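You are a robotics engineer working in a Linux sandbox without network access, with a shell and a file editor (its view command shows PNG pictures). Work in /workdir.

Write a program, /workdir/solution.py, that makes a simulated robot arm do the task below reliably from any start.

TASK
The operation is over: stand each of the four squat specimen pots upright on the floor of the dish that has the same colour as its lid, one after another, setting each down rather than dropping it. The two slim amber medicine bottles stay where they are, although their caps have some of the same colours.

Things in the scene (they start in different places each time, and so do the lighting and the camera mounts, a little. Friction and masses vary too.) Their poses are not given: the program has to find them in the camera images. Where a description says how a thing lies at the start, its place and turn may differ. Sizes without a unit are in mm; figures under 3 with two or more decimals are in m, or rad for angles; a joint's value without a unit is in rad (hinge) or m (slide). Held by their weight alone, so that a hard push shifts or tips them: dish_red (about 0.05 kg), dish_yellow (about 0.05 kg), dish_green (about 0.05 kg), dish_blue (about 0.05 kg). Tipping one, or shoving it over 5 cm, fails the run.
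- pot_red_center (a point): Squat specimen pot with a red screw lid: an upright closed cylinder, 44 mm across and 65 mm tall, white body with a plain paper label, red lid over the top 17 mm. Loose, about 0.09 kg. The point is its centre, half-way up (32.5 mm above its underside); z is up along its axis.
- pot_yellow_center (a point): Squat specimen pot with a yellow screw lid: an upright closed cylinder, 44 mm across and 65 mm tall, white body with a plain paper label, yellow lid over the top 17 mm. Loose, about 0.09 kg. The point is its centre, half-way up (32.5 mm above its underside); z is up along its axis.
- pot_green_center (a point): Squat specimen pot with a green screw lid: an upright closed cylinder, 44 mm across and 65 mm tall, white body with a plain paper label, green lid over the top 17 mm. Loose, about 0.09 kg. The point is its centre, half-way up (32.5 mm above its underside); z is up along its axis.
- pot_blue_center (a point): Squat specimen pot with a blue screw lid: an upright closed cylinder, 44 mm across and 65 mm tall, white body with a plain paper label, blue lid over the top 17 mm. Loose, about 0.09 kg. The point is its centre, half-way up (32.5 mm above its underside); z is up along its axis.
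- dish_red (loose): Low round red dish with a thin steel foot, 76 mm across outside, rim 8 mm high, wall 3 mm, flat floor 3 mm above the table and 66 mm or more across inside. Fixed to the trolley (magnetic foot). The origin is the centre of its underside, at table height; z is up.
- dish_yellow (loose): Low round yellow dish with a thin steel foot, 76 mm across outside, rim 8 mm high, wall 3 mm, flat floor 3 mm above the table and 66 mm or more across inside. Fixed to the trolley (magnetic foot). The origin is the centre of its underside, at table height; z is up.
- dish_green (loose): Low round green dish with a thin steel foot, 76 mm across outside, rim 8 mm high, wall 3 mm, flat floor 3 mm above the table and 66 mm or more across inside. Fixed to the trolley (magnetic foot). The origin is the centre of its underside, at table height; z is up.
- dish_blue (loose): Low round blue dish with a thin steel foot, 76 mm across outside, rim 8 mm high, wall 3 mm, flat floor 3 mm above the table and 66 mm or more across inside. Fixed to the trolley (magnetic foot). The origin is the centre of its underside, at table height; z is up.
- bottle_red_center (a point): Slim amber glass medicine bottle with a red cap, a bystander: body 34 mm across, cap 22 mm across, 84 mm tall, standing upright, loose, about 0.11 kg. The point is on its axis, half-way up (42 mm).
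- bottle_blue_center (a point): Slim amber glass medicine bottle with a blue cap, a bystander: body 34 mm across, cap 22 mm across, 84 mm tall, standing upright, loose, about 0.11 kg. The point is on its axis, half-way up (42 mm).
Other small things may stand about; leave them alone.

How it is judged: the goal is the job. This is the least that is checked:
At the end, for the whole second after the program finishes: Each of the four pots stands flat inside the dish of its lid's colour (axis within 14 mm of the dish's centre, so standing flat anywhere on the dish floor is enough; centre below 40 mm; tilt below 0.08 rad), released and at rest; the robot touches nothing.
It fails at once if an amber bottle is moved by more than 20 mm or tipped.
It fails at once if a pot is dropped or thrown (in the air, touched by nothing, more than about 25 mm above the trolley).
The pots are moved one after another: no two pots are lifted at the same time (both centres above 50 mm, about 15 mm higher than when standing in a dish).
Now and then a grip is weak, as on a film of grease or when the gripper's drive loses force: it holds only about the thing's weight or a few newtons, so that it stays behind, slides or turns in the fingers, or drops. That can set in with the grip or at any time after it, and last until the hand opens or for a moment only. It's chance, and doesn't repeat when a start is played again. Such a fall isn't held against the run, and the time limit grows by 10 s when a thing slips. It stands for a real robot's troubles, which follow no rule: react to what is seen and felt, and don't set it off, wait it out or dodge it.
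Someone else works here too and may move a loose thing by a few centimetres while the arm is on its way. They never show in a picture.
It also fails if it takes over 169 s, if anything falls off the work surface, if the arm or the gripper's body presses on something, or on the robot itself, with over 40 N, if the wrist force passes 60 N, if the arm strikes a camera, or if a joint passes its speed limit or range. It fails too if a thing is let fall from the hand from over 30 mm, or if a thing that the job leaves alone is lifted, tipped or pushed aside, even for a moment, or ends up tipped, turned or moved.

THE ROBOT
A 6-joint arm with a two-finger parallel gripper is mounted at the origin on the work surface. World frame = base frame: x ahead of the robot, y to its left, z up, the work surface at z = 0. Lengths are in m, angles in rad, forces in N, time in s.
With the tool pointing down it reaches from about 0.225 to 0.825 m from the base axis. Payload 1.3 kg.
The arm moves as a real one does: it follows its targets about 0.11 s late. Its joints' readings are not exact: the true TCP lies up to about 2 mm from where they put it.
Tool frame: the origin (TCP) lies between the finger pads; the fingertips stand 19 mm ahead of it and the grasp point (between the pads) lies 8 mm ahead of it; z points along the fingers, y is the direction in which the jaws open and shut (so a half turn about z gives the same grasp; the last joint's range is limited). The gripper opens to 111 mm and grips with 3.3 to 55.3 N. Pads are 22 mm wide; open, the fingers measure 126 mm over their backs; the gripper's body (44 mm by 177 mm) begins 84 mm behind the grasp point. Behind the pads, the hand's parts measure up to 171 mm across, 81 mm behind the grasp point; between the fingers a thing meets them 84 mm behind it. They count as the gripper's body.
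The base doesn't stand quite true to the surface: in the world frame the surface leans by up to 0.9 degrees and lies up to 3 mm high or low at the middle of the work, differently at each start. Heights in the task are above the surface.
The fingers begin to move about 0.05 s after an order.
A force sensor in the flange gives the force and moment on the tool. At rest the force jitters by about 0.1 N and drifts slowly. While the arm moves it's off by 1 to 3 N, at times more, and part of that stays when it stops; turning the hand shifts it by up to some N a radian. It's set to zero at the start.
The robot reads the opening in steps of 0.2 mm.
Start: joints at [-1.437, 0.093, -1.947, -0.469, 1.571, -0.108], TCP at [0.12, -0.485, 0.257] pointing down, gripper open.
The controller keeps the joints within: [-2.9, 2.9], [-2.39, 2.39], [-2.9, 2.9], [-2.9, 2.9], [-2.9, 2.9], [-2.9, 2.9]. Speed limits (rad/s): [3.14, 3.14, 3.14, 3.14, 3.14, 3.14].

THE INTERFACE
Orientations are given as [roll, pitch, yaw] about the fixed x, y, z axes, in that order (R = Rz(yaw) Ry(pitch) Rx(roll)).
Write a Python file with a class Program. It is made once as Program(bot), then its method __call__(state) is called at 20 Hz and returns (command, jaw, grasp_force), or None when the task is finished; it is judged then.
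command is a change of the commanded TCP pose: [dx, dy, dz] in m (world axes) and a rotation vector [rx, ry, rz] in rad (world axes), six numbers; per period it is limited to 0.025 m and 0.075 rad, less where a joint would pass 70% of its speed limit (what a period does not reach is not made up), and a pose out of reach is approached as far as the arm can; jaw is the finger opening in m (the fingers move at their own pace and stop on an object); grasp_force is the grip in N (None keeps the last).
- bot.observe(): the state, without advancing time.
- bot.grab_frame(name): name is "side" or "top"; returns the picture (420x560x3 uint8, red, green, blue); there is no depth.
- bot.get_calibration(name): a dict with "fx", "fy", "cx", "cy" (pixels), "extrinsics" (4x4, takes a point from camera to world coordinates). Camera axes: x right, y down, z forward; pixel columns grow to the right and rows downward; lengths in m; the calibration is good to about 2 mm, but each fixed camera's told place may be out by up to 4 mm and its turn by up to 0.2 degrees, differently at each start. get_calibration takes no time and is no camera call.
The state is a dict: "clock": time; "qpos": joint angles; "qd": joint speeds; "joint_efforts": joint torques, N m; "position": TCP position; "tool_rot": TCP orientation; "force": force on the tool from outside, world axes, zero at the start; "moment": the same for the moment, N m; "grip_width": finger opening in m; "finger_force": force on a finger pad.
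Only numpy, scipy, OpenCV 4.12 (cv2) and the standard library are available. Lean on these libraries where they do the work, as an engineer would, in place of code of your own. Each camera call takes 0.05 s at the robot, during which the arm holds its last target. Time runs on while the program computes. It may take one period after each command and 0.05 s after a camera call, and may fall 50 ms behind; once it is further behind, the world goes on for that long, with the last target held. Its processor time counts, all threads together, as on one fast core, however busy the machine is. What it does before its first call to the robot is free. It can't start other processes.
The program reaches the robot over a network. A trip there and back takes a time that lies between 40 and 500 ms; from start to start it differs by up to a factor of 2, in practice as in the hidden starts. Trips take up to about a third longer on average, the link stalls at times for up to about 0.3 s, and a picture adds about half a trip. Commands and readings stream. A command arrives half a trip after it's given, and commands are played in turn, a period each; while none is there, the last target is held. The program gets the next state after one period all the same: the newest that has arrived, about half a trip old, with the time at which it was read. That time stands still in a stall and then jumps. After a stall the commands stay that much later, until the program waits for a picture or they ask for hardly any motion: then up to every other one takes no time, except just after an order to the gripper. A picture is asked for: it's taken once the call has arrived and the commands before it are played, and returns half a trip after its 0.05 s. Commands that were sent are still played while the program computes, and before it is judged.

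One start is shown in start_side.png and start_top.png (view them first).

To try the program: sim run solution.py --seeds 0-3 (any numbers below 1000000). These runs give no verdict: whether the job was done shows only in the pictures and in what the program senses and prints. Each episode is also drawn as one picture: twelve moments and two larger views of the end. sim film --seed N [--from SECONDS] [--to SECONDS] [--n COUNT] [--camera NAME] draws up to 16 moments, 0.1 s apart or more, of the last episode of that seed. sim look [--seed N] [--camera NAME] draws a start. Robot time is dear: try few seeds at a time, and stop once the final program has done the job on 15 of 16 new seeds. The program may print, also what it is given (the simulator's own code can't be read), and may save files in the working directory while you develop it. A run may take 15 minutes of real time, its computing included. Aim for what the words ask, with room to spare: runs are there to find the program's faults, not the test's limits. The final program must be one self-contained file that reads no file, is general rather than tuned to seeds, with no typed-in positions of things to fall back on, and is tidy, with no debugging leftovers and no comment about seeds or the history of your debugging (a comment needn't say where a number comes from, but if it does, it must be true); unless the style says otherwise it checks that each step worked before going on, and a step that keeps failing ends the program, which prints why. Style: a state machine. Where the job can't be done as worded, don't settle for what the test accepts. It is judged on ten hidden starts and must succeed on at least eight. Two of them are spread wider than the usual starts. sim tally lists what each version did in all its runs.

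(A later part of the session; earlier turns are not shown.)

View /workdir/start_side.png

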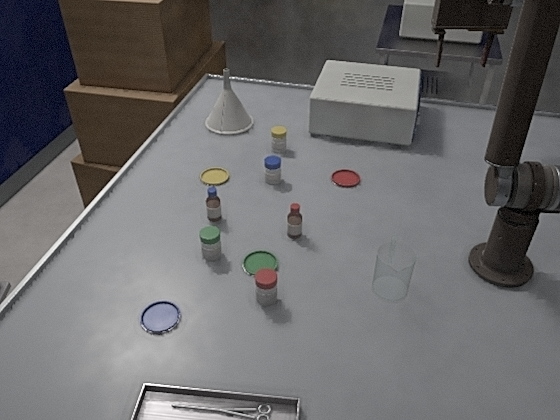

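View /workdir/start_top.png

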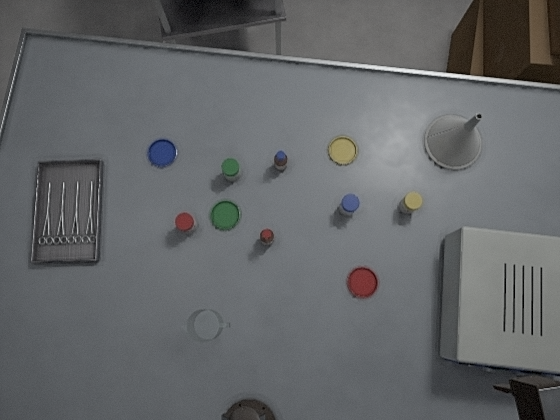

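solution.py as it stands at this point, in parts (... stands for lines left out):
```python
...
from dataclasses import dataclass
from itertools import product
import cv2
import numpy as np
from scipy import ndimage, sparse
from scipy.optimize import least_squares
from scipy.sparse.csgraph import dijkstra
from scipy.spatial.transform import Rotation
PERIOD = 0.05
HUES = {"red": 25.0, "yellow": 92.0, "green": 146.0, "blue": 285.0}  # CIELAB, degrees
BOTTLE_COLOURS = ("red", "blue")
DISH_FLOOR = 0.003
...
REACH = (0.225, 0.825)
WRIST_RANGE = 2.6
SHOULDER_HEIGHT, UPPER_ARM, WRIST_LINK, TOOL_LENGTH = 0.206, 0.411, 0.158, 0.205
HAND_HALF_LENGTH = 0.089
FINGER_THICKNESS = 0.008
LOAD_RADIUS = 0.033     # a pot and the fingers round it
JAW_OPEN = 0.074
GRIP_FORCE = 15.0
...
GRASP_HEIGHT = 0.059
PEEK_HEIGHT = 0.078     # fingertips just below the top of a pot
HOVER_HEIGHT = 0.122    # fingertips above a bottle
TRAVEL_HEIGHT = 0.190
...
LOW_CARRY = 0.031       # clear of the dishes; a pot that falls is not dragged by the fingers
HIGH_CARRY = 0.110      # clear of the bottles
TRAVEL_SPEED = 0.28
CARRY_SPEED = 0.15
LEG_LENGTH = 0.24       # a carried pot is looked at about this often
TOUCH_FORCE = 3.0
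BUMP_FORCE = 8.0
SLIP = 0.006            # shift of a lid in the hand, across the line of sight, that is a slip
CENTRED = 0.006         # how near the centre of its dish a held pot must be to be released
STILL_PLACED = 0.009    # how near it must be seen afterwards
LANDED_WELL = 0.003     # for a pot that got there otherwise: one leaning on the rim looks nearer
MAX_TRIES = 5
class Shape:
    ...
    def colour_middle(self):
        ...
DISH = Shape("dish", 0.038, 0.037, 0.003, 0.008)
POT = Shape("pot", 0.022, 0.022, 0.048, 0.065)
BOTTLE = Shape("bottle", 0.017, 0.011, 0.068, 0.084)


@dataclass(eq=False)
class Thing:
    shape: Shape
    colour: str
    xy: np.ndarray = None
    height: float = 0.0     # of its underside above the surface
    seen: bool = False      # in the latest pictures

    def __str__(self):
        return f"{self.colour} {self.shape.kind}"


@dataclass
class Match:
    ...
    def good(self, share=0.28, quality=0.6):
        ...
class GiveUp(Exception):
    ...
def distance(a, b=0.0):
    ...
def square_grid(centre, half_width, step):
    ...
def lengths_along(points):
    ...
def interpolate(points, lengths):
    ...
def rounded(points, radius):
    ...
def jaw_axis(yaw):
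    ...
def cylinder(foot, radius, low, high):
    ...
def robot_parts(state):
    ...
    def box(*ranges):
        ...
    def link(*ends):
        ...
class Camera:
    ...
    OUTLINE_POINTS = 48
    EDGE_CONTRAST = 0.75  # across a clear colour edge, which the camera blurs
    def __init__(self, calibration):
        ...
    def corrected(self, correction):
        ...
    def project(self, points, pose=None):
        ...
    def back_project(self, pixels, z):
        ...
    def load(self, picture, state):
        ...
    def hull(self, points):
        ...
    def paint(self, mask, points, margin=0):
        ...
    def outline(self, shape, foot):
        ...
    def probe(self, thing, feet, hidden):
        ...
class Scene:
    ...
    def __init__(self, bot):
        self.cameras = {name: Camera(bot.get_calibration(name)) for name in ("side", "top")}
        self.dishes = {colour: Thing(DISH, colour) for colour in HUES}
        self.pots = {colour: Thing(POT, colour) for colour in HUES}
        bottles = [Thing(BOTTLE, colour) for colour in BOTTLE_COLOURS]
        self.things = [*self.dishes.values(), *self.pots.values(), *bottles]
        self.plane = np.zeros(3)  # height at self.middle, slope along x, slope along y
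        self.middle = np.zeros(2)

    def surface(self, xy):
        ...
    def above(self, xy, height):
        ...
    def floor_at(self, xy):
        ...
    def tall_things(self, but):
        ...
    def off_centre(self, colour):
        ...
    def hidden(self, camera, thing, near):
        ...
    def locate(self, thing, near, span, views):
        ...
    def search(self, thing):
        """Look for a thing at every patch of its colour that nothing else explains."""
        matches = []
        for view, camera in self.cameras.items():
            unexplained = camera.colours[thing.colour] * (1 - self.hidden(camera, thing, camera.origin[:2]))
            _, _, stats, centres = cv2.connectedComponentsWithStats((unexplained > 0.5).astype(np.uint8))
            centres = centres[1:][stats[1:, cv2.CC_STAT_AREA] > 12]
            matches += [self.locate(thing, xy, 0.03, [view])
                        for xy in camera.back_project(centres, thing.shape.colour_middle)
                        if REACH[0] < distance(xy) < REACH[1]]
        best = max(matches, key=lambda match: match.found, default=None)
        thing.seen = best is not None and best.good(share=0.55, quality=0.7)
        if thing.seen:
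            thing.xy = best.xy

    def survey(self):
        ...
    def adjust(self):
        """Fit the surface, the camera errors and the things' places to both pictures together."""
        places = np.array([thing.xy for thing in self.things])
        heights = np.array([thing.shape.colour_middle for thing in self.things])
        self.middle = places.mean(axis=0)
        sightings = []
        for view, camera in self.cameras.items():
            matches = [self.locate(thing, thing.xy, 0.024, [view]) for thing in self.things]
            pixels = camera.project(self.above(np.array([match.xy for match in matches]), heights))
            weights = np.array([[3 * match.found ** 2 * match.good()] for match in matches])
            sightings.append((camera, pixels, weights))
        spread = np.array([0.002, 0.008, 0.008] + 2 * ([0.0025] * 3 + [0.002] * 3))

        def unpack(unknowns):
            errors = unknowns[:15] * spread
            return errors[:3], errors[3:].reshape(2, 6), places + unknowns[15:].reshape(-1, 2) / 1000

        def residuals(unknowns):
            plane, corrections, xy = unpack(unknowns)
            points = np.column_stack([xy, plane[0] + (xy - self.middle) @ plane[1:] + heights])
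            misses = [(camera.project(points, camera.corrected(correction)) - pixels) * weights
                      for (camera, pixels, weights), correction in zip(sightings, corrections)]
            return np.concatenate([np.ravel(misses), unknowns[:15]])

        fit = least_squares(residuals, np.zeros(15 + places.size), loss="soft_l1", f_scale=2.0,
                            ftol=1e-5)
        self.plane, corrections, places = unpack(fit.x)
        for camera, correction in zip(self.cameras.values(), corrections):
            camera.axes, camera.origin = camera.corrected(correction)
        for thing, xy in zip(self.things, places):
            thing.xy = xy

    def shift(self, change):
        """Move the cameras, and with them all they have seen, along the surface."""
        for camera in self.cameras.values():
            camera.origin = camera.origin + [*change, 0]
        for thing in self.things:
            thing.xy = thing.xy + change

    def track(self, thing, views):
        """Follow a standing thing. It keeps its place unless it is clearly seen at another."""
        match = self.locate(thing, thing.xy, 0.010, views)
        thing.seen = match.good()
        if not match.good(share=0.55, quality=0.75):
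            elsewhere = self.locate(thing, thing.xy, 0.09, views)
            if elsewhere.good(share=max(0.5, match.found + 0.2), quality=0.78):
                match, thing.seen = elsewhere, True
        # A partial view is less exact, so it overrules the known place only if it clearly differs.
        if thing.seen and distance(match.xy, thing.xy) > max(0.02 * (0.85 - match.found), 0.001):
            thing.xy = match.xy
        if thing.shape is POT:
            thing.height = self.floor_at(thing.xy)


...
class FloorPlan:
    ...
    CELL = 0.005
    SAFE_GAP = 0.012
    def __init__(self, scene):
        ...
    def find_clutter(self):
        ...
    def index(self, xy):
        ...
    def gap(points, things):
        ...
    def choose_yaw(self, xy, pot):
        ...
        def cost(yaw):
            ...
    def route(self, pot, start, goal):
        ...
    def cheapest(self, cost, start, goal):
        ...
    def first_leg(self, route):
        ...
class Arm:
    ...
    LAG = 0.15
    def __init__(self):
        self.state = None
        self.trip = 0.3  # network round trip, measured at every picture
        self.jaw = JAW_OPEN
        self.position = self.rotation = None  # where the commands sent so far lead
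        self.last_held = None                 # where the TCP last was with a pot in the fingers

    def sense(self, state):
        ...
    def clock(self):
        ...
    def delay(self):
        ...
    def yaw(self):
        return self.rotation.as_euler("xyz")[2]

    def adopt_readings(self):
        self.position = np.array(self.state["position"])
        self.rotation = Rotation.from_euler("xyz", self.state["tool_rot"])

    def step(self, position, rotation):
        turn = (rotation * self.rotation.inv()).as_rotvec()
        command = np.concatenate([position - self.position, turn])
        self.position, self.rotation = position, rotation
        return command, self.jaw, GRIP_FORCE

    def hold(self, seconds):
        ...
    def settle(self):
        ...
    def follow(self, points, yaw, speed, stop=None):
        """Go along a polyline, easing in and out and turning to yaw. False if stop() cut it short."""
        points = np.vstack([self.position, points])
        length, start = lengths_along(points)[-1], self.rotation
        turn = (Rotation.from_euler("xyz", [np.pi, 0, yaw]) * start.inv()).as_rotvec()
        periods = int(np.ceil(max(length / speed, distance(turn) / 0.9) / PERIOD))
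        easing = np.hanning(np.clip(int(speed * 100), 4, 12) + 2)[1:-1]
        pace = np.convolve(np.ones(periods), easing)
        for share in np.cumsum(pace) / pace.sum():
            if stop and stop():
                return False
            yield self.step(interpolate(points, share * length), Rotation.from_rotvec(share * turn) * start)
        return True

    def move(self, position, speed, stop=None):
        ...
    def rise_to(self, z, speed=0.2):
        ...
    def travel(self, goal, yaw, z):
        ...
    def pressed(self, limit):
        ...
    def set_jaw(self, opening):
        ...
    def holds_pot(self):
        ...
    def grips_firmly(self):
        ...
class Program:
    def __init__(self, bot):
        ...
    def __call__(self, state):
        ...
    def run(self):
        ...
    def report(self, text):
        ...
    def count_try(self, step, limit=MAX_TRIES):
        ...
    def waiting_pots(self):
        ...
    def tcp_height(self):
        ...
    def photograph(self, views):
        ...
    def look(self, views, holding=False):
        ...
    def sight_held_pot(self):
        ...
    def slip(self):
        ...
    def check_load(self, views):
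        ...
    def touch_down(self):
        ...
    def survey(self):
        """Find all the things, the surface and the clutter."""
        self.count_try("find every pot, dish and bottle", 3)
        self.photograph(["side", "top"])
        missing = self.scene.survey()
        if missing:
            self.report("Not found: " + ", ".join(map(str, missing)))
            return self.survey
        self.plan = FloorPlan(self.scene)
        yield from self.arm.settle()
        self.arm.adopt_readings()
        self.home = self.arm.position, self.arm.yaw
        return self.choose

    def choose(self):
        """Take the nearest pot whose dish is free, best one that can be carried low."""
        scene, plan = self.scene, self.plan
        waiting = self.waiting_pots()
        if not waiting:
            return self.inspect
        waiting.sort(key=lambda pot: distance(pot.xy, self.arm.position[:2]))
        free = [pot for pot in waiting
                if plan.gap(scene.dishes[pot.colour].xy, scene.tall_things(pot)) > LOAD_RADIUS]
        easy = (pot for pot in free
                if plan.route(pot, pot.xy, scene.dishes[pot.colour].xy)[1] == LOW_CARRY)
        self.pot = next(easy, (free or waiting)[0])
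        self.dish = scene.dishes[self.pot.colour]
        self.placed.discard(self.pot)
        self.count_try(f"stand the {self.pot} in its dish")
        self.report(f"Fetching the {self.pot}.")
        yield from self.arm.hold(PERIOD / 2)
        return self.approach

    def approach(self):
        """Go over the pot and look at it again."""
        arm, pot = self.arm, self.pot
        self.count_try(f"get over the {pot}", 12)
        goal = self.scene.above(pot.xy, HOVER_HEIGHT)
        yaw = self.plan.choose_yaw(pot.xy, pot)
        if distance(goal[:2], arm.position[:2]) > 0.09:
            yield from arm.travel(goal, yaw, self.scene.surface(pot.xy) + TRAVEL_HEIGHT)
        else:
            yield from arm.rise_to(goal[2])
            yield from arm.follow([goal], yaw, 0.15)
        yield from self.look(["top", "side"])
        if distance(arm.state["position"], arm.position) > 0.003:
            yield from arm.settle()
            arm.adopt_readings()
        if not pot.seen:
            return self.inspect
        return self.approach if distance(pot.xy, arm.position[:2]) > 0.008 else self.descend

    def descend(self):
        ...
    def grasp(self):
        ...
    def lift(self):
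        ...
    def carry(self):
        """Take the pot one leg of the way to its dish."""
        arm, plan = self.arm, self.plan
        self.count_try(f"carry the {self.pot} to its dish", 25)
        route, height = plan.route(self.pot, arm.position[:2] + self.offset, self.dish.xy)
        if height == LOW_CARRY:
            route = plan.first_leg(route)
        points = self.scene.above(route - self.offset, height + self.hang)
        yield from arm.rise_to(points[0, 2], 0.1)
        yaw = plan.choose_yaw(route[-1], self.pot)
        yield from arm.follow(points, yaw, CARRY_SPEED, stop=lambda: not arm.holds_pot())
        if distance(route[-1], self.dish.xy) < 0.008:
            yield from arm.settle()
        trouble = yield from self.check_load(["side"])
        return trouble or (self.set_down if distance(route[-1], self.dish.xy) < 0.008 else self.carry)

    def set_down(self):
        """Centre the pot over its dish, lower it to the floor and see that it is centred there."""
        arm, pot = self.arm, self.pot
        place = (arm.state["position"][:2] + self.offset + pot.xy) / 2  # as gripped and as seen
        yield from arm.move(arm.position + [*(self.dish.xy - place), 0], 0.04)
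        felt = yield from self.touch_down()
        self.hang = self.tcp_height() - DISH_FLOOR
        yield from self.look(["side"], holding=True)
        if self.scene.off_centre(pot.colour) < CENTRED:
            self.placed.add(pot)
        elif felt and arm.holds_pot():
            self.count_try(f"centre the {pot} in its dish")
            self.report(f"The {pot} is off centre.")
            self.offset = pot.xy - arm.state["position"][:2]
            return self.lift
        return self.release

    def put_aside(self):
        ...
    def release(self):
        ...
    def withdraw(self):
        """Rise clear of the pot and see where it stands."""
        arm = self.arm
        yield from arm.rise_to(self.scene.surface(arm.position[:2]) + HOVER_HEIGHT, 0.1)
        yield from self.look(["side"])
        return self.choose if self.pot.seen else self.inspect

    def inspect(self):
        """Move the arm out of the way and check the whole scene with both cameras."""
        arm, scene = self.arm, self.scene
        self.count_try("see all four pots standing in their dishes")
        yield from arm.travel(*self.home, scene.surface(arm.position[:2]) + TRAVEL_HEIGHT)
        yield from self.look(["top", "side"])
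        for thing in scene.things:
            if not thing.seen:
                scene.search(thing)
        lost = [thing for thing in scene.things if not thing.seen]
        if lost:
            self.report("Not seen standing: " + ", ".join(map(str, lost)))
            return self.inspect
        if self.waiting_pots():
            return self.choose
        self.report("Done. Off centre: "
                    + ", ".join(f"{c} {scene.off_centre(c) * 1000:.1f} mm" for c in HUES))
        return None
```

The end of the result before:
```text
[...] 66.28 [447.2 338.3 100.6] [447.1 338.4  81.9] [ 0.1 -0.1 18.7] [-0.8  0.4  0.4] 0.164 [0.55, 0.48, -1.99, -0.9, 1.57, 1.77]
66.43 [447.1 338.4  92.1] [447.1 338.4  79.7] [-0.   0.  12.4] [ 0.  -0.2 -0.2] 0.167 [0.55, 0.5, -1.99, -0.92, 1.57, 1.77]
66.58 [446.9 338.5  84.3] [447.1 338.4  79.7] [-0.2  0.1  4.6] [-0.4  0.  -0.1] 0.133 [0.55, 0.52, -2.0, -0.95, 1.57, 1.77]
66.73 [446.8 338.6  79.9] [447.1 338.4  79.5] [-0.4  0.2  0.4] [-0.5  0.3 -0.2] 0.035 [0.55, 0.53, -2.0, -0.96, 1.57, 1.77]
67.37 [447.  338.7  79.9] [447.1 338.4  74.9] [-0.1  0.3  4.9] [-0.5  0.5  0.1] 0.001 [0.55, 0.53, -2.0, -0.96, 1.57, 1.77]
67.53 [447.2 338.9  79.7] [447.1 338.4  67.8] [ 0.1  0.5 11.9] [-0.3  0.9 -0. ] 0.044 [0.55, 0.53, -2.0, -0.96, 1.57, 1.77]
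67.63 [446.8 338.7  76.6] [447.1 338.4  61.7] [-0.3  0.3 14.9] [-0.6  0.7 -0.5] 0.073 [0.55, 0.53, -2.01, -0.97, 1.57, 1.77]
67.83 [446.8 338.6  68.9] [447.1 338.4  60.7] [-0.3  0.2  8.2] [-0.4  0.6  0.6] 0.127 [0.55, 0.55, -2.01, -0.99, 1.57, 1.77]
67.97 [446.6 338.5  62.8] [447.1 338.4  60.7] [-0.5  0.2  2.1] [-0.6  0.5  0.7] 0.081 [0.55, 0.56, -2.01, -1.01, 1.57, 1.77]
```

```bash
cd /workdir; python3 - <<'E'
s=open('/workdir/solution.py').read()
def rep(a,b):
    global s
    assert s.count(a)==1,(s.count(a),a)
    s=s.replace(a,b)
rep('''        if distance(arm.state["position"], arm.position) > 0.003:
            yield from arm.settle()
            arm.adopt_readings()
''','''        arm.trim()
''')
rep('''    def step(self''','''    def trim(self):
        """Match the tally of commands to the readings, at rest and touching nothing.

        A joint may stick some millimetres from its target, so the median of all readings is used.
        """
        turn = Rotation.from_euler("xyz", self.state["tool_rot"]) * self.rotation.inv()
        self.errors.append(np.concatenate([self.state["position"] - self.position, turn.as_rotvec()]))
        typical = np.median(self.errors, axis=0)
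        self.errors = [error - typical for error in self.errors]
        self.position = self.position + typical[:3]
        self.rotation = Rotation.from_rotvec(typical[3:]) * self.rotation

    def step(self''')
rep('''        self.last_held = None  ''','''        self.errors = []                      # of the readings at rest from that pose
        self.last_held = None  ''')
rep('''            return self.approach
        return self.grasp
''','''            return self.approach
        arm.trim()
        return self.grasp
''')
rep('''            return self.approach
        yield from arm.move(self.scene.above(xy, pot.height + GRASP_HEIGHT)''','''            return self.approach
        arm.trim()
        yield from arm.move(self.scene.above(xy, pot.height + GRASP_HEIGHT)''')
rep('''        place = (arm.state["position"][:2] + self.offset + pot.xy) / 2  # as gripped and as seen
        yield from arm.move(arm.position + [*(self.dish.xy - place), 0], 0.04)
''','''        offset = (self.offset + pot.xy - arm.state["position"][:2]) / 2  # as gripped and as seen
        yield from arm.move(np.append(self.dish.xy - offset, arm.position[2]), 0.04)
''')
rep('''self.approach if distance(pot.xy, arm.position[:2]) > 0.008''','''self.approach if distance(pot.xy, arm.position[:2]) > 0.012''')
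rep('''        yield from self.arm.settle()
        self.arm.adopt_readings()
''','''        yield from self.arm.hold(PERIOD / 2)
        self.arm.adopt_readings()
''')
open('/workdir/solution.py','w').write(s)
E
cat > dev2.py <<'E'
# fault injection: let go of pots in mid-carry (over the rim of the dish, and on the way), force one high carry
import sys,numpy as np
sys.path.insert(0,'/workdir')
import solution as S, dev
class Program(dev.Program):
    n=0;until=-1
    def __call__(s,st):
        r=super().__call__(st)
        if r is None: return r
        a=s.arm
        if s.n==3 and not hasattr(s,'hi'):
            s.hi=s.plan.route; s.plan.route=lambda *k:(s.hi(*k)[0],S.HIGH_CARRY if s.pot.colour==s.hc else s.hi(*k)[1])
            s.hc=[p for p in s.waiting_pots() if p is not s.pot][0].colour
        if s.pot and a.holds_pot() and s.tcp_height()>.085 and st['clock']>s.until+3 and s.n<3:
            d=S.distance(a.position[:2],s.dish.xy)
            if d<[.034,.012,.11][s.n] and S.distance(r[0][:2])>.001:
                s.n+=1;s.until=st['clock']+.35;print('INJECT',st['clock'],d)
        if st['clock']<s.until: return r[0],0.05,r[2]
        return r
E
sim run dev2.py --seeds 9-10 | grep -v "h=[23][0-9]\.\|h=-\?0\.0" 
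```

```text
seed 9: ran (146.04 s, 5.11 s of it while the program computed)
  peaks (forces smoothed over 0.04 s; joint_speed as a share of its limit): {'wrist_N': 8.68, 'joint_speed': 0.28}; upsets: ['pot_red was moved 22 mm at 57.7 s']
  printed:
       0.9 s  Fetching the green pot.
              moved: ['red bottle [ 0.4 -3.2]']
              moved: ['red bottle [-0.4  3.2]']
    INJECT 16.7583 0.03241081007434227
      18.9 s  The green pot has left the hand.
      21.5 s  The green pot has moved 20 mm.
              moved: ['green pot [ -3.2 -19.6]']
      21.5 s  Fetching the green pot.
              moved: ['red bottle [ 0.4 -3.2]']
              moved: ['red bottle [-0.4  3.2]']
          27.7 h=3.0 [1.6 0.4]  slip 1.6 miss [ 1.5 19.3] Fz -0.5 w 48.1 f 13.7 err 0.7
              moved: ['red bottle [ 0.4 -3.2]']
    INJECT 29.8833 0.011813710594829467
              moved: ['red bottle [-0.4  3.2]']
      31.7 s  The green pot has left the hand.
              moved: ['red bottle [ 0.4 -3.2]']
      39.2 s  Not seen standing: green pot
      40.8 s  The green pot has moved 20 mm.
              moved: ['green pot [13.6 14. ]']
      40.8 s  Fetching the yellow pot.
              moved: ['red bottle [-1.6  2.8]']
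              moved: ['red bottle [ 1.2 -2.8]']
    INJECT 57.3333 0.1069874261170563
      58.7 s  The red pot has moved 22 mm.
              moved: ['red pot [-18.8 -10.8]']
      58.7 s  The yellow pot has left the hand.
      61.4 s  The yellow pot has moved 22 mm.
              moved: ['yellow pot [ 0. 22.]']
      61.4 s  Fetching the yellow pot.
              moved: ['red bottle [-1.6  2.8]']
              moved: ['red bottle [ 1.2 -2.8]']
              moved: ['red bottle [-1.2  2.8]']
          77.3 h=3.0 [ 0.  -3.2]  slip 1.3 miss [-1.5 -0. ] Fz 8.4 w 43.6 f 15.0 err 1.9
      80.0 s  Fetching the red pot.
              moved: ['red bottle [ 1.2 -4. ]']
              moved: ['red bottle [-1.2  4. ]']
          97.2 h=109.9 [-1.6  3.2]  slip 2.3 miss [ 2.3 -2.6] Fz -1.8 w 43.6 f 15.0 err 1.6
          102.5 h=3.0 [ 0.  -1.2]  slip 0.3 miss [-2.   5.9] Fz 6.6 w 43.6 f 15.0 err 2.0
     102.5 s  The red pot is off centre.
              moved: ['red bottle [ 1.6 -2.8]']
              moved: ['red bottle [-1.6  2.8]']
          107.5 h=110.0 [ 0.4 -0.4]  slip 0.7 miss [-0.4 -0.7] Fz -2.1 w 43.6 f 15.0 err 0.1
          113.3 h=3.0 [ 0.4 -0.8]  slip 0.5 miss [-2.5  2.6] Fz 7.0 w 43.6 f 15.0 err 2.3
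     115.7 s  Fetching the green pot.
              moved: ['red bottle [ 1.6 -3.2]']
     124.0 s  Fetching the green pot.
              moved: ['red bottle [-1.6  3.2]']
              moved: ['red bottle [ 1.6 -2.8]']
     134.2 s  Fetching the green pot.
              moved: ['red bottle [-1.6  2.8]']
              moved: ['red bottle [ 1.6 -3.2]']
     144.4 s  Stopped: could not stand the green pot in its dish in 5 tries.
    log 260633 [-1.2 -8.5 -0.2] 0.21364206491757687
seed 10: ran (36.95 s, 1.23 s of it while the program computed)
  peaks (forces smoothed over 0.04 s; joint_speed as a share of its limit): {'wrist_N': 5.87, 'joint_speed': 0.34}
  printed:
       0.8 s  Fetching the blue pot.
    INJECT 19.45 0.030794373738501232
      21.2 s  The blue pot has left the hand.
              moved: ['yellow dish [ 0.4 -3.2]']
      28.6 s  Not seen standing: blue pot
      30.3 s  Not seen standing: blue pot
      32.1 s  Not seen standing: blue pot
      33.8 s  Not seen standing: blue pot
      35.4 s  Not seen standing: blue pot
      35.4 s  Stopped: could not see all four pots standing in their dishes in 5 tries.
    log 288399 [-0.5 -7.1  8.3] 0.21235983345819162
seed 9 drawn, picture: /workdir/pics/film_17_9.png
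seed 10 drawn, picture: /workdir/pics/film_17_10.png
2 run
```

View /workdir/pics/film_17_9.png

View /workdir/pics/film_17_10.png

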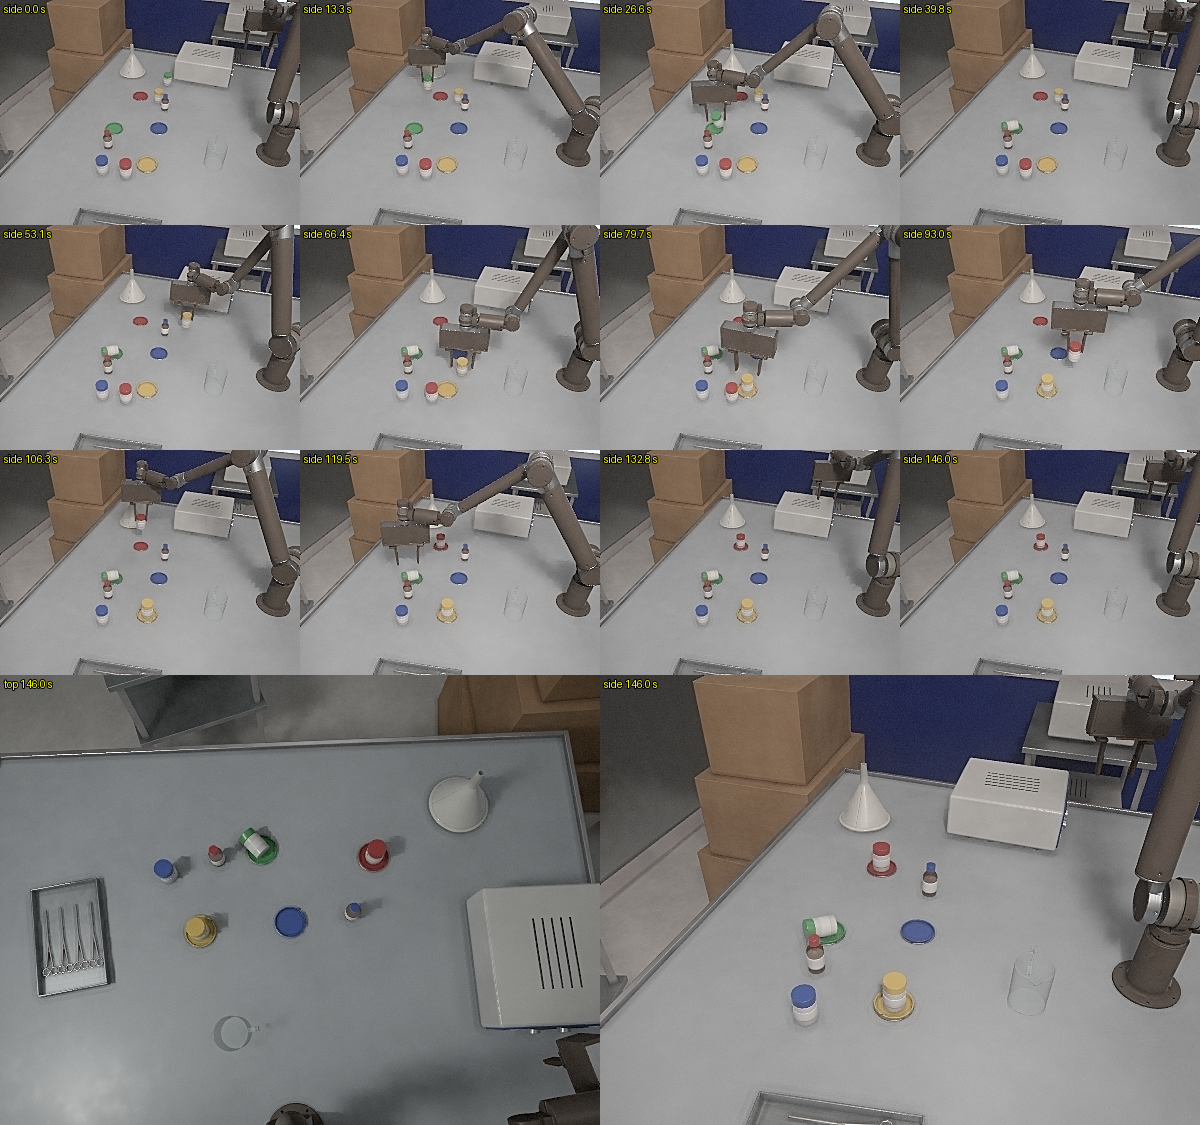

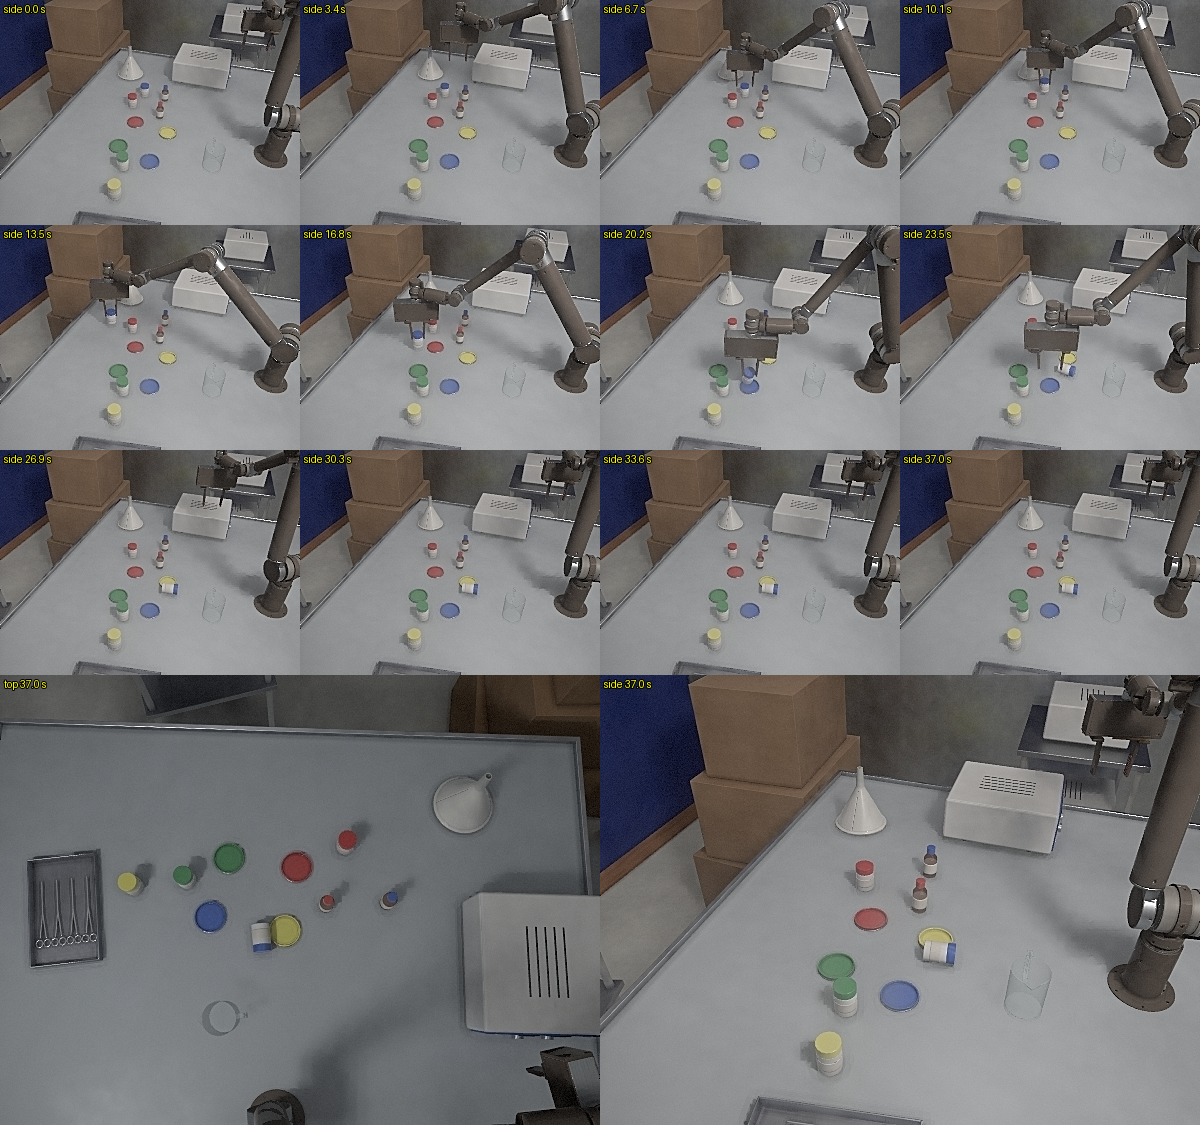

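```bash
cd /workdir; python3 - <<'E'
s=open('/workdir/solution.py').read()
def rep(a,b):
    global s
    assert s.count(a)==1,(s.count(a),a)
    s=s.replace(a,b)
i=s.index('    def inspect(')
s=s[:i]+'''    def inspect(self):
        """Move the arm out of the way and check the whole scene with both cameras."""
        arm, scene = self.arm, self.scene
        self.count_try("see all four pots standing in their dishes", 6)
        yield from arm.travel(*self.home, scene.surface(arm.position[:2]) + TRAVEL_HEIGHT)
        yield from self.look(["top", "side"])
        for thing in scene.things:
            if not thing.seen:
                scene.search(thing)
            if not thing.seen or scene.denied_by_side_view(thing):
                self.count_try(f"see the {thing} standing (it may have fallen over)", 2)
                return self.inspect
        if self.waiting_pots():
            return self.choose
        pots = (f"{colour} {scene.off_centre(colour) * 1000:.1f}" for colour in HUES)
        bottles = (f"{bottle.colour} {distance(bottle.xy, bottle.first_xy) * 1000:.1f}"
                   for bottle in scene.bottles)
        self.report(f"Done. Pots off centre (mm): {', '.join(pots)}. "
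                    f"Bottles from their first places (mm): {', '.join(bottles)}.")
        return None
'''
rep('''        bottles = [Thing(BOTTLE''','''        self.bottles = [Thing(BOTTLE''')
rep("*self.pots.values(), *bottles]","*self.pots.values(), *self.bottles]")
rep("    xy: np.ndarray = None\n    height","    xy: np.ndarray = None\n    first_xy: np.ndarray = None\n    height")
rep("            thing.xy = xy\n","            thing.xy = thing.first_xy = xy\n")
rep("            thing.xy = thing.xy + change\n","            thing.xy, thing.first_xy = thing.xy + change, thing.first_xy + change\n")
rep('''    def track(self''','''    def denied_by_side_view(self, thing):
        """Whether the side camera has the thing's place in plain view and does not show it there."""
        match = self.locate(thing, thing.xy, 0.010, ["side"])
        return match.in_view > 0.7 and not match.good(quality=0.4)

    def track(self''')
rep('''            unexplained = camera.colours[thing.colour] * (1 - self.hidden(camera, thing, camera.origin[:2]))
            _, _, stats, centres = cv2.connectedComponentsWithStats((unexplained > 0.5).astype(np.uint8))
''','''            explained = self.hidden(camera, thing, camera.origin[:2])
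            patches = (camera.colours[thing.colour] > 0.5) & (explained == 0)
            _, _, stats, centres = cv2.connectedComponentsWithStats(patches.astype(np.uint8))
''')
rep('''            yield self.step(interpolate(points, share * length), Rotation.from_rotvec(share * turn) * start)
''','''            rotation = Rotation.from_rotvec(share * turn) * start
            yield self.step(interpolate(points, share * length), rotation)
''')
rep('''        if distance(route[-1], self.dish.xy) < 0.008:
            yield from arm.settle()
        trouble = yield from self.check_load(["side"])
        return trouble or (self.set_down if distance(route[-1], self.dish.xy) < 0.008 else self.carry)
''','''
        def over_dish():
            return distance(route[-1], self.dish.xy) < 0.008

        if over_dish():
            yield from arm.settle()
        return (yield from self.check_load(["side"])) or (self.set_down if over_dish() else self.carry)
''')
open('/workdir/solution.py','w').write(s)
E
awk 'length>105' solution.py; sed -n '/^class Arm/,$p' solution.py; python3 t2.py 290158 | head -3
```

```text
                camera.paint(mask, cylinder(foot, shape.colour_radius, shape.colour_low, shape.height), 2)
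class Arm:
    """Motions of the arm and the gripper, as generators of commands."""
    LAG = 0.15

    def __init__(self):
        self.state = None
        self.trip = 0.3  # network round trip, measured at every picture
        self.jaw = JAW_OPEN
        self.position = self.rotation = None  # where the commands sent so far lead
        self.errors = []                      # of the readings at rest from that pose
        self.last_held = None                 # where the TCP last was with a pot in the fingers

    def sense(self, state):
        self.state = state
        if self.holds_pot():
            self.last_held = np.array(state["position"][:2])

    @property
    def clock(self):
        return self.state["clock"]

    @property
    def delay(self):
        """Time from giving a command to sensing its effect."""
        return self.trip + self.LAG

    @property
    def yaw(self):
        return self.rotation.as_euler("xyz")[2]

    def adopt_readings(self):
        self.position = np.array(self.state["position"])
        self.rotation = Rotation.from_euler("xyz", self.state["tool_rot"])

    def trim(self):
        """Match the tally of commands to the readings, at rest and touching nothing.

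        A joint may stick some millimetres from its target, so the median of all readings is used.
        """
        turn = Rotation.from_euler("xyz", self.state["tool_rot"]) * self.rotation.inv()
        self.errors.append(np.concatenate([self.state["position"] - self.position, turn.as_rotvec()]))
        typical = np.median(self.errors, axis=0)
        self.errors = [error - typical for error in self.errors]
        self.position = self.position + typical[:3]
        self.rotation = Rotation.from_rotvec(typical[3:]) * self.rotation

    def step(self, position, rotation):
        turn = (rotation * self.rotation.inv()).as_rotvec()
        command = np.concatenate([position - self.position, turn])
        self.position, self.rotation = position, rotation
        return command, self.jaw, GRIP_FORCE

    def hold(self, seconds):
        end = self.clock + seconds
        while self.clock < end:
            yield np.zeros(6), self.jaw, GRIP_FORCE

    def settle(self):
        """Wait until the commands have been played and the arm stands still."""
        yield from self.hold(self.delay + 0.1)
        deadline = self.clock + 1.5
        while self.clock < deadline and np.abs(self.state["qd"]).max() > 0.02:
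            yield from self.hold(PERIOD / 2)

    def follow(self, points, yaw, speed, stop=None):
        """Go along a polyline, easing in and out and turning to yaw. False if stop() cut it short."""
        points = np.vstack([self.position, points])
        length, start = lengths_along(points)[-1], self.rotation
        turn = (Rotation.from_euler("xyz", [np.pi, 0, yaw]) * start.inv()).as_rotvec()
        periods = int(np.ceil(max(length / speed, distance(turn) / 0.9) / PERIOD))
        easing = np.hanning(np.clip(int(speed * 100), 4, 12) + 2)[1:-1]
        pace = np.convolve(np.ones(periods), easing)
        for share in np.cumsum(pace) / pace.sum():
            if stop and stop():
                return False
            rotation = Rotation.from_rotvec(share * turn) * start
            yield self.step(interpolate(points, share * length), rotation)
        return True

    def move(self, position, speed, stop=None):
        return (yield from self.follow([position], self.yaw, speed, stop))

    def rise_to(self, z, speed=0.2):
        if z > self.position[2] + 0.002:
            yield from self.move(np.append(self.position[:2], z), speed)

    def travel(self, goal, yaw, z):
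        """Swing round the base at height z or higher, then go down to the goal."""
        ends = np.array([self.position, goal])
        polar = np.column_stack([distance(ends[:, :2]), np.arctan2(ends[:, 1], ends[:, 0]),
                                 np.maximum(ends[:, 2], z)])
        radius, angle, height = np.linspace(*polar, 30).T
        arc = np.column_stack([radius * np.cos(angle), radius * np.sin(angle), height])
        yield from self.follow(rounded(np.vstack([self.position, arc, goal]), 0.025), yaw, TRAVEL_SPEED)

    def pressed(self, limit):
        """A test of whether the tool is pushed up by more than limit, compared with now."""
        rest = self.state["force"][2]
        return lambda: self.state["force"][2] - rest > limit

    def set_jaw(self, opening):
        """Open or shut the fingers and wait until they have stopped."""
        self.jaw = opening
        start = self.clock
        width = self.state["grip_width"]
        while (self.clock < start + self.delay + 0.6
               and abs(self.state["grip_width"] - width) < 0.001):
            yield from self.hold(PERIOD / 2)
        while self.clock < start + 4.0 and abs(self.state["grip_width"] - width) > 0.0005:
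            width = self.state["grip_width"]
            yield from self.hold(0.12)

    def holds_pot(self):
        return abs(self.state["grip_width"] - 2 * POT.radius) < 0.005

    def grips_firmly(self):
        return self.state["finger_force"] > 0.85 * GRIP_FORCE


# --------------------------------------------------------------------------------- state machine

class Program:
    def __init__(self, bot):
        cv2.setNumThreads(1)
        cv2.cvtColor(np.zeros((1, 1, 3), np.float32), cv2.COLOR_RGB2Lab)  # builds OpenCV's tables
        self.bot = bot
        self.arm = Arm()
        self.scene = Scene(bot)
        self.plan = None
        self.home = None
        self.tries = {}
        self.placed = set()     # pots that were set down and seen centred before release
        self.pot = self.dish = None
        self.hang = None        # height of the TCP above the held pot's underside
        self.offset = None      # where the held pot is seen, relative to the TCP
        self.commands = self.run()

    def __call__(self, state):
        self.arm.sense(state)
        return next(self.commands, None)

    def run(self):
        state = self.survey
        try:
            while state:
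                state = yield from state()
        except GiveUp as reason:
            self.report(f"Stopped: {reason}.")

    # Helpers of the states.

    def report(self, text):
        print(f"{self.arm.clock:6.1f} s  {text}")

    def count_try(self, step, limit=MAX_TRIES):
        self.tries[step] = self.tries.get(step, 0) + 1
        if self.tries[step] > limit:
            raise GiveUp(f"could not {step} in {limit} tries")

    def waiting_pots(self):
        return [pot for pot in self.scene.pots.values() if self.scene.off_centre(pot.colour)
                > (STILL_PLACED if pot in self.placed else LANDED_WELL)]

    def tcp_height(self):
        tcp = self.arm.state["position"]
        return tcp[2] - self.scene.surface(tcp[:2])

    def photograph(self, views):
        for view in views:
            before = self.bot.observe()["clock"]
            picture = self.bot.grab_frame(view)
            self.arm.sense(self.bot.observe())
            trip = np.clip((self.arm.clock - before - PERIOD) / 1.5, 0.05, 0.7)
            self.arm.trip += 0.4 * (trip - self.arm.trip)
            self.scene.cameras[view].load(picture, self.arm.state)

    def look(self, views, holding=False):
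        """Let the arm come to rest, take pictures and follow all the things."""
        yield from self.arm.hold(0.25)
        self.photograph(views)
        if holding:
            self.sight_held_pot()
        for thing in sorted(self.scene.things, key=lambda thing: thing is not self.pot):
            if not (holding and thing is self.pot):
                before = thing.xy
                self.scene.track(thing, views)
                if distance(before, thing.xy) > 0.012:
                    self.report(f"The {thing} has moved {distance(before, thing.xy) * 1000:.0f} mm.")

    def sight_held_pot(self):
        """Find the pot in the hand, taking it to hang as it did when it was gripped."""
        pot, tcp = self.pot, self.arm.state["position"]
        pot.height = self.tcp_height() - self.hang
        match = self.scene.locate(pot, tcp[:2], 0.06, ["side"])
        pot.seen = match.good()
        pot.xy = match.xy if pot.seen else tcp[:2] + self.offset

    def slip(self):
        """How far the lid is seen from its place in the hand, across the line of sight."""
        shift = np.append(self.pot.xy - self.arm.state["position"][:2] - self.offset, 0)
        sight = self.scene.above(self.pot.xy, POT.height) - self.scene.cameras["side"].origin
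        return distance(np.cross(shift, sight)) / distance(sight)

    def check_load(self, views):
        """Look at the carried pot; None if all is well, else the state that deals with it."""
        yield from self.look(views, holding=True)
        if self.arm.holds_pot() and self.slip() > SLIP:  # the arm may still have been swaying
            yield from self.look(["side"], holding=True)
        if not self.arm.holds_pot():
            self.report(f"The {self.pot} has left the hand.")
            self.pot.xy = self.arm.last_held + self.offset
            return self.release
        if self.slip() > SLIP or not self.arm.grips_firmly():
            self.report(f"The {self.pot} is slipping in the fingers.")
            return self.put_aside
        return None

    def touch_down(self):
        """Lower the held pot until it rests on something; whether the wrist felt that."""
        arm = self.arm
        touching = arm.pressed(TOUCH_FORCE)
        rest = self.scene.above(arm.position[:2], self.scene.floor_at(self.pot.xy) + self.hang)
        yield from arm.move(rest + [0, 0, 0.003], 0.04, stop=touching)
        for _ in range(3):  # a stop may be due to the sensor's error in motion
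            at_limit = yield from arm.move(rest - [0, 0, 0.012], 0.0022 / arm.delay, stop=touching)
            yield from arm.settle()
            if at_limit or touching():
                break
        felt = touching()
        yield from arm.move(np.append(arm.position[:2], arm.state["position"][2]), 0.02)  # ease off
        return felt

    # The states.

    def survey(self):
        """Find all the things, the surface and the clutter."""
        self.count_try("find every pot, dish and bottle", 3)
        self.photograph(["side", "top"])
        missing = self.scene.survey()
        if missing:
            self.report("Not found: " + ", ".join(map(str, missing)))
            return self.survey
        self.plan = FloorPlan(self.scene)
        yield from self.arm.hold(PERIOD / 2)
        self.arm.adopt_readings()
        self.home = self.arm.position, self.arm.yaw
        return self.choose

    def choose(self):
        """Take the nearest pot whose dish is free, best one that can be carried low."""
        scene, plan = self.scene, self.plan
        waiting = self.waiting_pots()
        if not waiting:
            return self.inspect
        waiting.sort(key=lambda pot: distance(pot.xy, self.arm.position[:2]))
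        free = [pot for pot in waiting
                if plan.gap(scene.dishes[pot.colour].xy, scene.tall_things(pot)) > LOAD_RADIUS]
        easy = (pot for pot in free
                if plan.route(pot, pot.xy, scene.dishes[pot.colour].xy)[1] == LOW_CARRY)
        self.pot = next(easy, (free or waiting)[0])
        self.dish = scene.dishes[self.pot.colour]
        self.placed.discard(self.pot)
        self.count_try(f"stand the {self.pot} in its dish")
        self.report(f"Fetching the {self.pot}.")
        yield from self.arm.hold(PERIOD / 2)
        return self.approach

    def approach(self):
        """Go over the pot and look at it again."""
        arm, pot = self.arm, self.pot
        self.count_try(f"get over the {pot}", 12)
        goal = self.scene.above(pot.xy, HOVER_HEIGHT)
        yaw = self.plan.choose_yaw(pot.xy, pot)
        if distance(goal[:2], arm.position[:2]) > 0.09:
            yield from arm.travel(goal, yaw, self.scene.surface(pot.xy) + TRAVEL_HEIGHT)
        else:
            yield from arm.rise_to(goal[2])
            yield from arm.follow([goal], yaw, 0.15)
        yield from self.look(["top", "side"])
        arm.trim()
        if not pot.seen:
            return self.inspect
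        return self.approach if distance(pot.xy, arm.position[:2]) > 0.012 else self.descend

    def descend(self):
        """Lower the open fingers round the pot, with a last look once their tips are past its top."""
        arm, pot = self.arm, self.pot
        xy, bumped = pot.xy, arm.pressed(BUMP_FORCE)
        waypoints = [self.scene.above(xy, pot.height + height) for height in (0.105, PEEK_HEIGHT)]
        yield from arm.follow(waypoints, arm.yaw, 0.06)
        yield from self.look(["side"])
        if bumped() or not pot.seen or distance(pot.xy, xy) > 0.006:
            self.report(f"The fingers are not round the {pot}.")
            return self.approach
        arm.trim()
        yield from arm.move(self.scene.above(xy, pot.height + GRASP_HEIGHT), 0.05, stop=bumped)
        yield from arm.settle()
        if bumped():
            self.report("The fingers met something on the way down.")
            return self.approach
        arm.trim()
        return self.grasp

    def grasp(self):
        """Shut the fingers and note how the pot sits between them."""
        arm, pot = self.arm, self.pot
        yield from arm.set_jaw(0.0)
        self.hang = self.tcp_height() - pot.height
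        self.offset = np.zeros(2)
        yield from self.look(["side"], holding=True)
        self.offset = pot.xy - arm.state["position"][:2]
        if not arm.holds_pot() or distance(self.offset) > 0.015:
            self.report(f"The {pot} is not squarely in the hand.")
            return self.release
        if not arm.grips_firmly():
            self.report(f"The grip on the {pot} is weak.")
            self.count_try(f"grip the {pot} firmly")
            yield from arm.set_jaw(JAW_OPEN)
            return self.grasp
        # The jaws centre the pot, so what is seen of an offset along them is the cameras' error.
        error = jaw_axis(arm.yaw) * (self.offset @ jaw_axis(arm.yaw))
        self.scene.shift(-error)
        self.offset -= error
        return self.lift

    def lift(self):
        """Raise the pot a little and see that it has come along."""
        yield from self.arm.rise_to(self.scene.surface(self.pot.xy) + LOW_CARRY + self.hang, 0.06)
        return (yield from self.check_load(["top", "side"])) or self.carry

    def carry(self):
        """Take the pot one leg of the way to its dish."""
        arm, plan = self.arm, self.plan
        self.count_try(f"carry the {self.pot} to its dish", 25)
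        route, height = plan.route(self.pot, arm.position[:2] + self.offset, self.dish.xy)
        if height == LOW_CARRY:
            route = plan.first_leg(route)
        points = self.scene.above(route - self.offset, height + self.hang)
        yield from arm.rise_to(points[0, 2], 0.1)
        yaw = plan.choose_yaw(route[-1], self.pot)
        yield from arm.follow(points, yaw, CARRY_SPEED, stop=lambda: not arm.holds_pot())

        def over_dish():
            return distance(route[-1], self.dish.xy) < 0.008

        if over_dish():
            yield from arm.settle()
        return (yield from self.check_load(["side"])) or (self.set_down if over_dish() else self.carry)

    def set_down(self):
        """Centre the pot over its dish, lower it to the floor and see that it is centred there."""
        arm, pot = self.arm, self.pot
        offset = (self.offset + pot.xy - arm.state["position"][:2]) / 2  # as gripped and as seen
        yield from arm.move(np.append(self.dish.xy - offset, arm.position[2]), 0.04)
        felt = yield from self.touch_down()
        self.hang = self.tcp_height() - DISH_FLOOR
        yield from self.look(["side"], holding=True)
        if self.scene.off_centre(pot.colour) < CENTRED:
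            self.placed.add(pot)
        elif felt and arm.holds_pot():
            self.count_try(f"centre the {pot} in its dish")
            self.report(f"The {pot} is off centre.")
            self.offset = pot.xy - arm.state["position"][:2]
            return self.lift
        return self.release

    def put_aside(self):
        """Stand a slipping pot down, so as to take a fresh grip."""
        self.pot.xy = self.arm.position[:2] + self.offset
        yield from self.touch_down()
        return self.release

    def release(self):
        """Open the fingers."""
        yield from self.arm.set_jaw(JAW_OPEN)
        if self.arm.state["grip_width"] < JAW_OPEN - 0.008:
            self.count_try("open the gripper")
            return self.release
        self.pot.height = self.scene.floor_at(self.pot.xy)
        return self.withdraw

    def withdraw(self):
        """Rise clear of the pot and see where it stands."""
        arm = self.arm
        yield from arm.rise_to(self.scene.surface(arm.position[:2]) + HOVER_HEIGHT, 0.1)
        yield from self.look(["side"])
        return self.choose if self.pot.seen else self.inspect

    def inspect(self):
        """Move the arm out of the way and check the whole scene with both cameras."""
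        arm, scene = self.arm, self.scene
        self.count_try("see all four pots standing in their dishes", 6)
        yield from arm.travel(*self.home, scene.surface(arm.position[:2]) + TRAVEL_HEIGHT)
        yield from self.look(["top", "side"])
        for thing in scene.things:
            if not thing.seen:
                scene.search(thing)
            if not thing.seen or scene.denied_by_side_view(thing):
                self.count_try(f"see the {thing} standing (it may have fallen over)", 2)
                return self.inspect
        if self.waiting_pots():
            return self.choose
        pots = (f"{colour} {scene.off_centre(colour) * 1000:.1f}" for colour in HUES)
        bottles = (f"{bottle.colour} {distance(bottle.xy, bottle.first_xy) * 1000:.1f}"
                   for bottle in scene.bottles)
        self.report(f"Done. Pots off centre (mm): {', '.join(pots)}. "
                    f"Bottles from their first places (mm): {', '.join(bottles)}.")
        return None
[] [ 0.3 -5.   2.7] 0.2836480140686035
red dish [507.2   9.6] [0.4 0. ] 1.12/1.00 [-0.4  0. ] 0.99/1.00
yellow dish [ 594.8 -151.4] [0. 0.] 1.02/1.00 [-0.4 -0.4] 0.88/1.00
```

```bash
cd /workdir; python3 - <<'E'
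s=open('/workdir/solution.py').read()
def rep(a,b):
    global s
    assert s.count(a)==1,(s.count(a),a)
    s=s.replace(a,b)
rep('''                camera.paint(mask, cylinder(foot, shape.colour_radius, shape.colour_low, shape.height), 2)
''','''                coloured = cylinder(foot, shape.colour_radius, shape.colour_low, shape.height)
                camera.paint(mask, coloured, 2)
''')
rep('''        rest = self.scene.above(arm.position[:2], self.scene.floor_at(self.pot.xy) + self.hang)
        yield from arm.move(rest + [0, 0, 0.003], 0.04, stop=touching)
''','''
        def stop():
            return touching() or not arm.holds_pot()

        rest = self.scene.above(arm.position[:2], self.scene.floor_at(self.pot.xy) + self.hang)
        yield from arm.move(rest + [0, 0, 0.003], 0.011 / arm.delay, stop)
''')
rep("0.0022 / arm.delay, stop=touching)","0.0022 / arm.delay, stop)")
rep("if at_limit or touching():","if at_limit or stop():")
rep('''        if self.scene.off_centre(pot.colour) < CENTRED:
            self.placed.add(pot)
        elif felt and arm.holds_pot():
''','''        if not arm.holds_pot():
            self.report(f"The {pot} has left the hand.")
        elif self.scene.off_centre(pot.colour) < CENTRED:
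            self.placed.add(pot)
        elif felt:
''')
rep("if not thing.seen or scene.denied_by_side_view(thing):","if not thing.seen or (thing.shape is POT and scene.denied_by_side_view(thing)):")
open('/workdir/solution.py','w').write(s)
E
sim run solution.py --seeds 100-103 | grep -v Fetching
```

```text
seed 100: ran (94.82 s, 2.7 s of it while the program computed)
  peaks (forces smoothed over 0.04 s; joint_speed as a share of its limit): {'wrist_N': 12.02, 'joint_speed': 0.32}
  printed:
      93.4 s  Done. Pots off centre (mm): red 2.7, yellow 1.5, green 3.4, blue 1.7. Bottles from their first places (mm): red 0.0, blue 0.4.
seed 101: ran (89.21 s, 2.21 s of it while the program computed)
  peaks (forces smoothed over 0.04 s; joint_speed as a share of its limit): {'wrist_N': 10.79, 'joint_speed': 0.31}
  printed:
      87.8 s  Done. Pots off centre (mm): red 3.0, yellow 2.8, green 2.3, blue 4.5. Bottles from their first places (mm): red 0.9, blue 0.0.
seed 102: ran (100.37 s, 3.02 s of it while the program computed)
  peaks (forces smoothed over 0.04 s; joint_speed as a share of its limit): {'wrist_N': 10.61, 'joint_speed': 0.31}; upsets: ['pot_red was moved 26 mm at 2.8 s']
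  printed:
       4.5 s  The red pot has moved 25 mm.
      98.9 s  Done. Pots off centre (mm): red 2.8, yellow 0.3, green 3.2, blue 2.3. Bottles from their first places (mm): red 0.0, blue 0.4.
seed 103: ran (88.23 s, 3.27 s of it while the program computed)
  peaks (forces smoothed over 0.04 s; joint_speed as a share of its limit): {'wrist_N': 9.31, 'joint_speed': 0.3}; upsets: ['pot_red was moved 18 mm at 22.6 s']
  printed:
      23.5 s  The red pot has moved 18 mm.
      86.8 s  Done. Pots off centre (mm): red 5.0, yellow 3.7, green 2.2, blue 4.0. Bottles from their first places (mm): red 0.0, blue 0.0.
seed 100 drawn, picture: /workdir/pics/film_21_100.png
seed 101 drawn, picture: /workdir/pics/film_21_101.png
seed 102 drawn, picture: /workdir/pics/film_21_102.png
seed 103 drawn, picture: /workdir/pics/film_21_103.png
4 run
```

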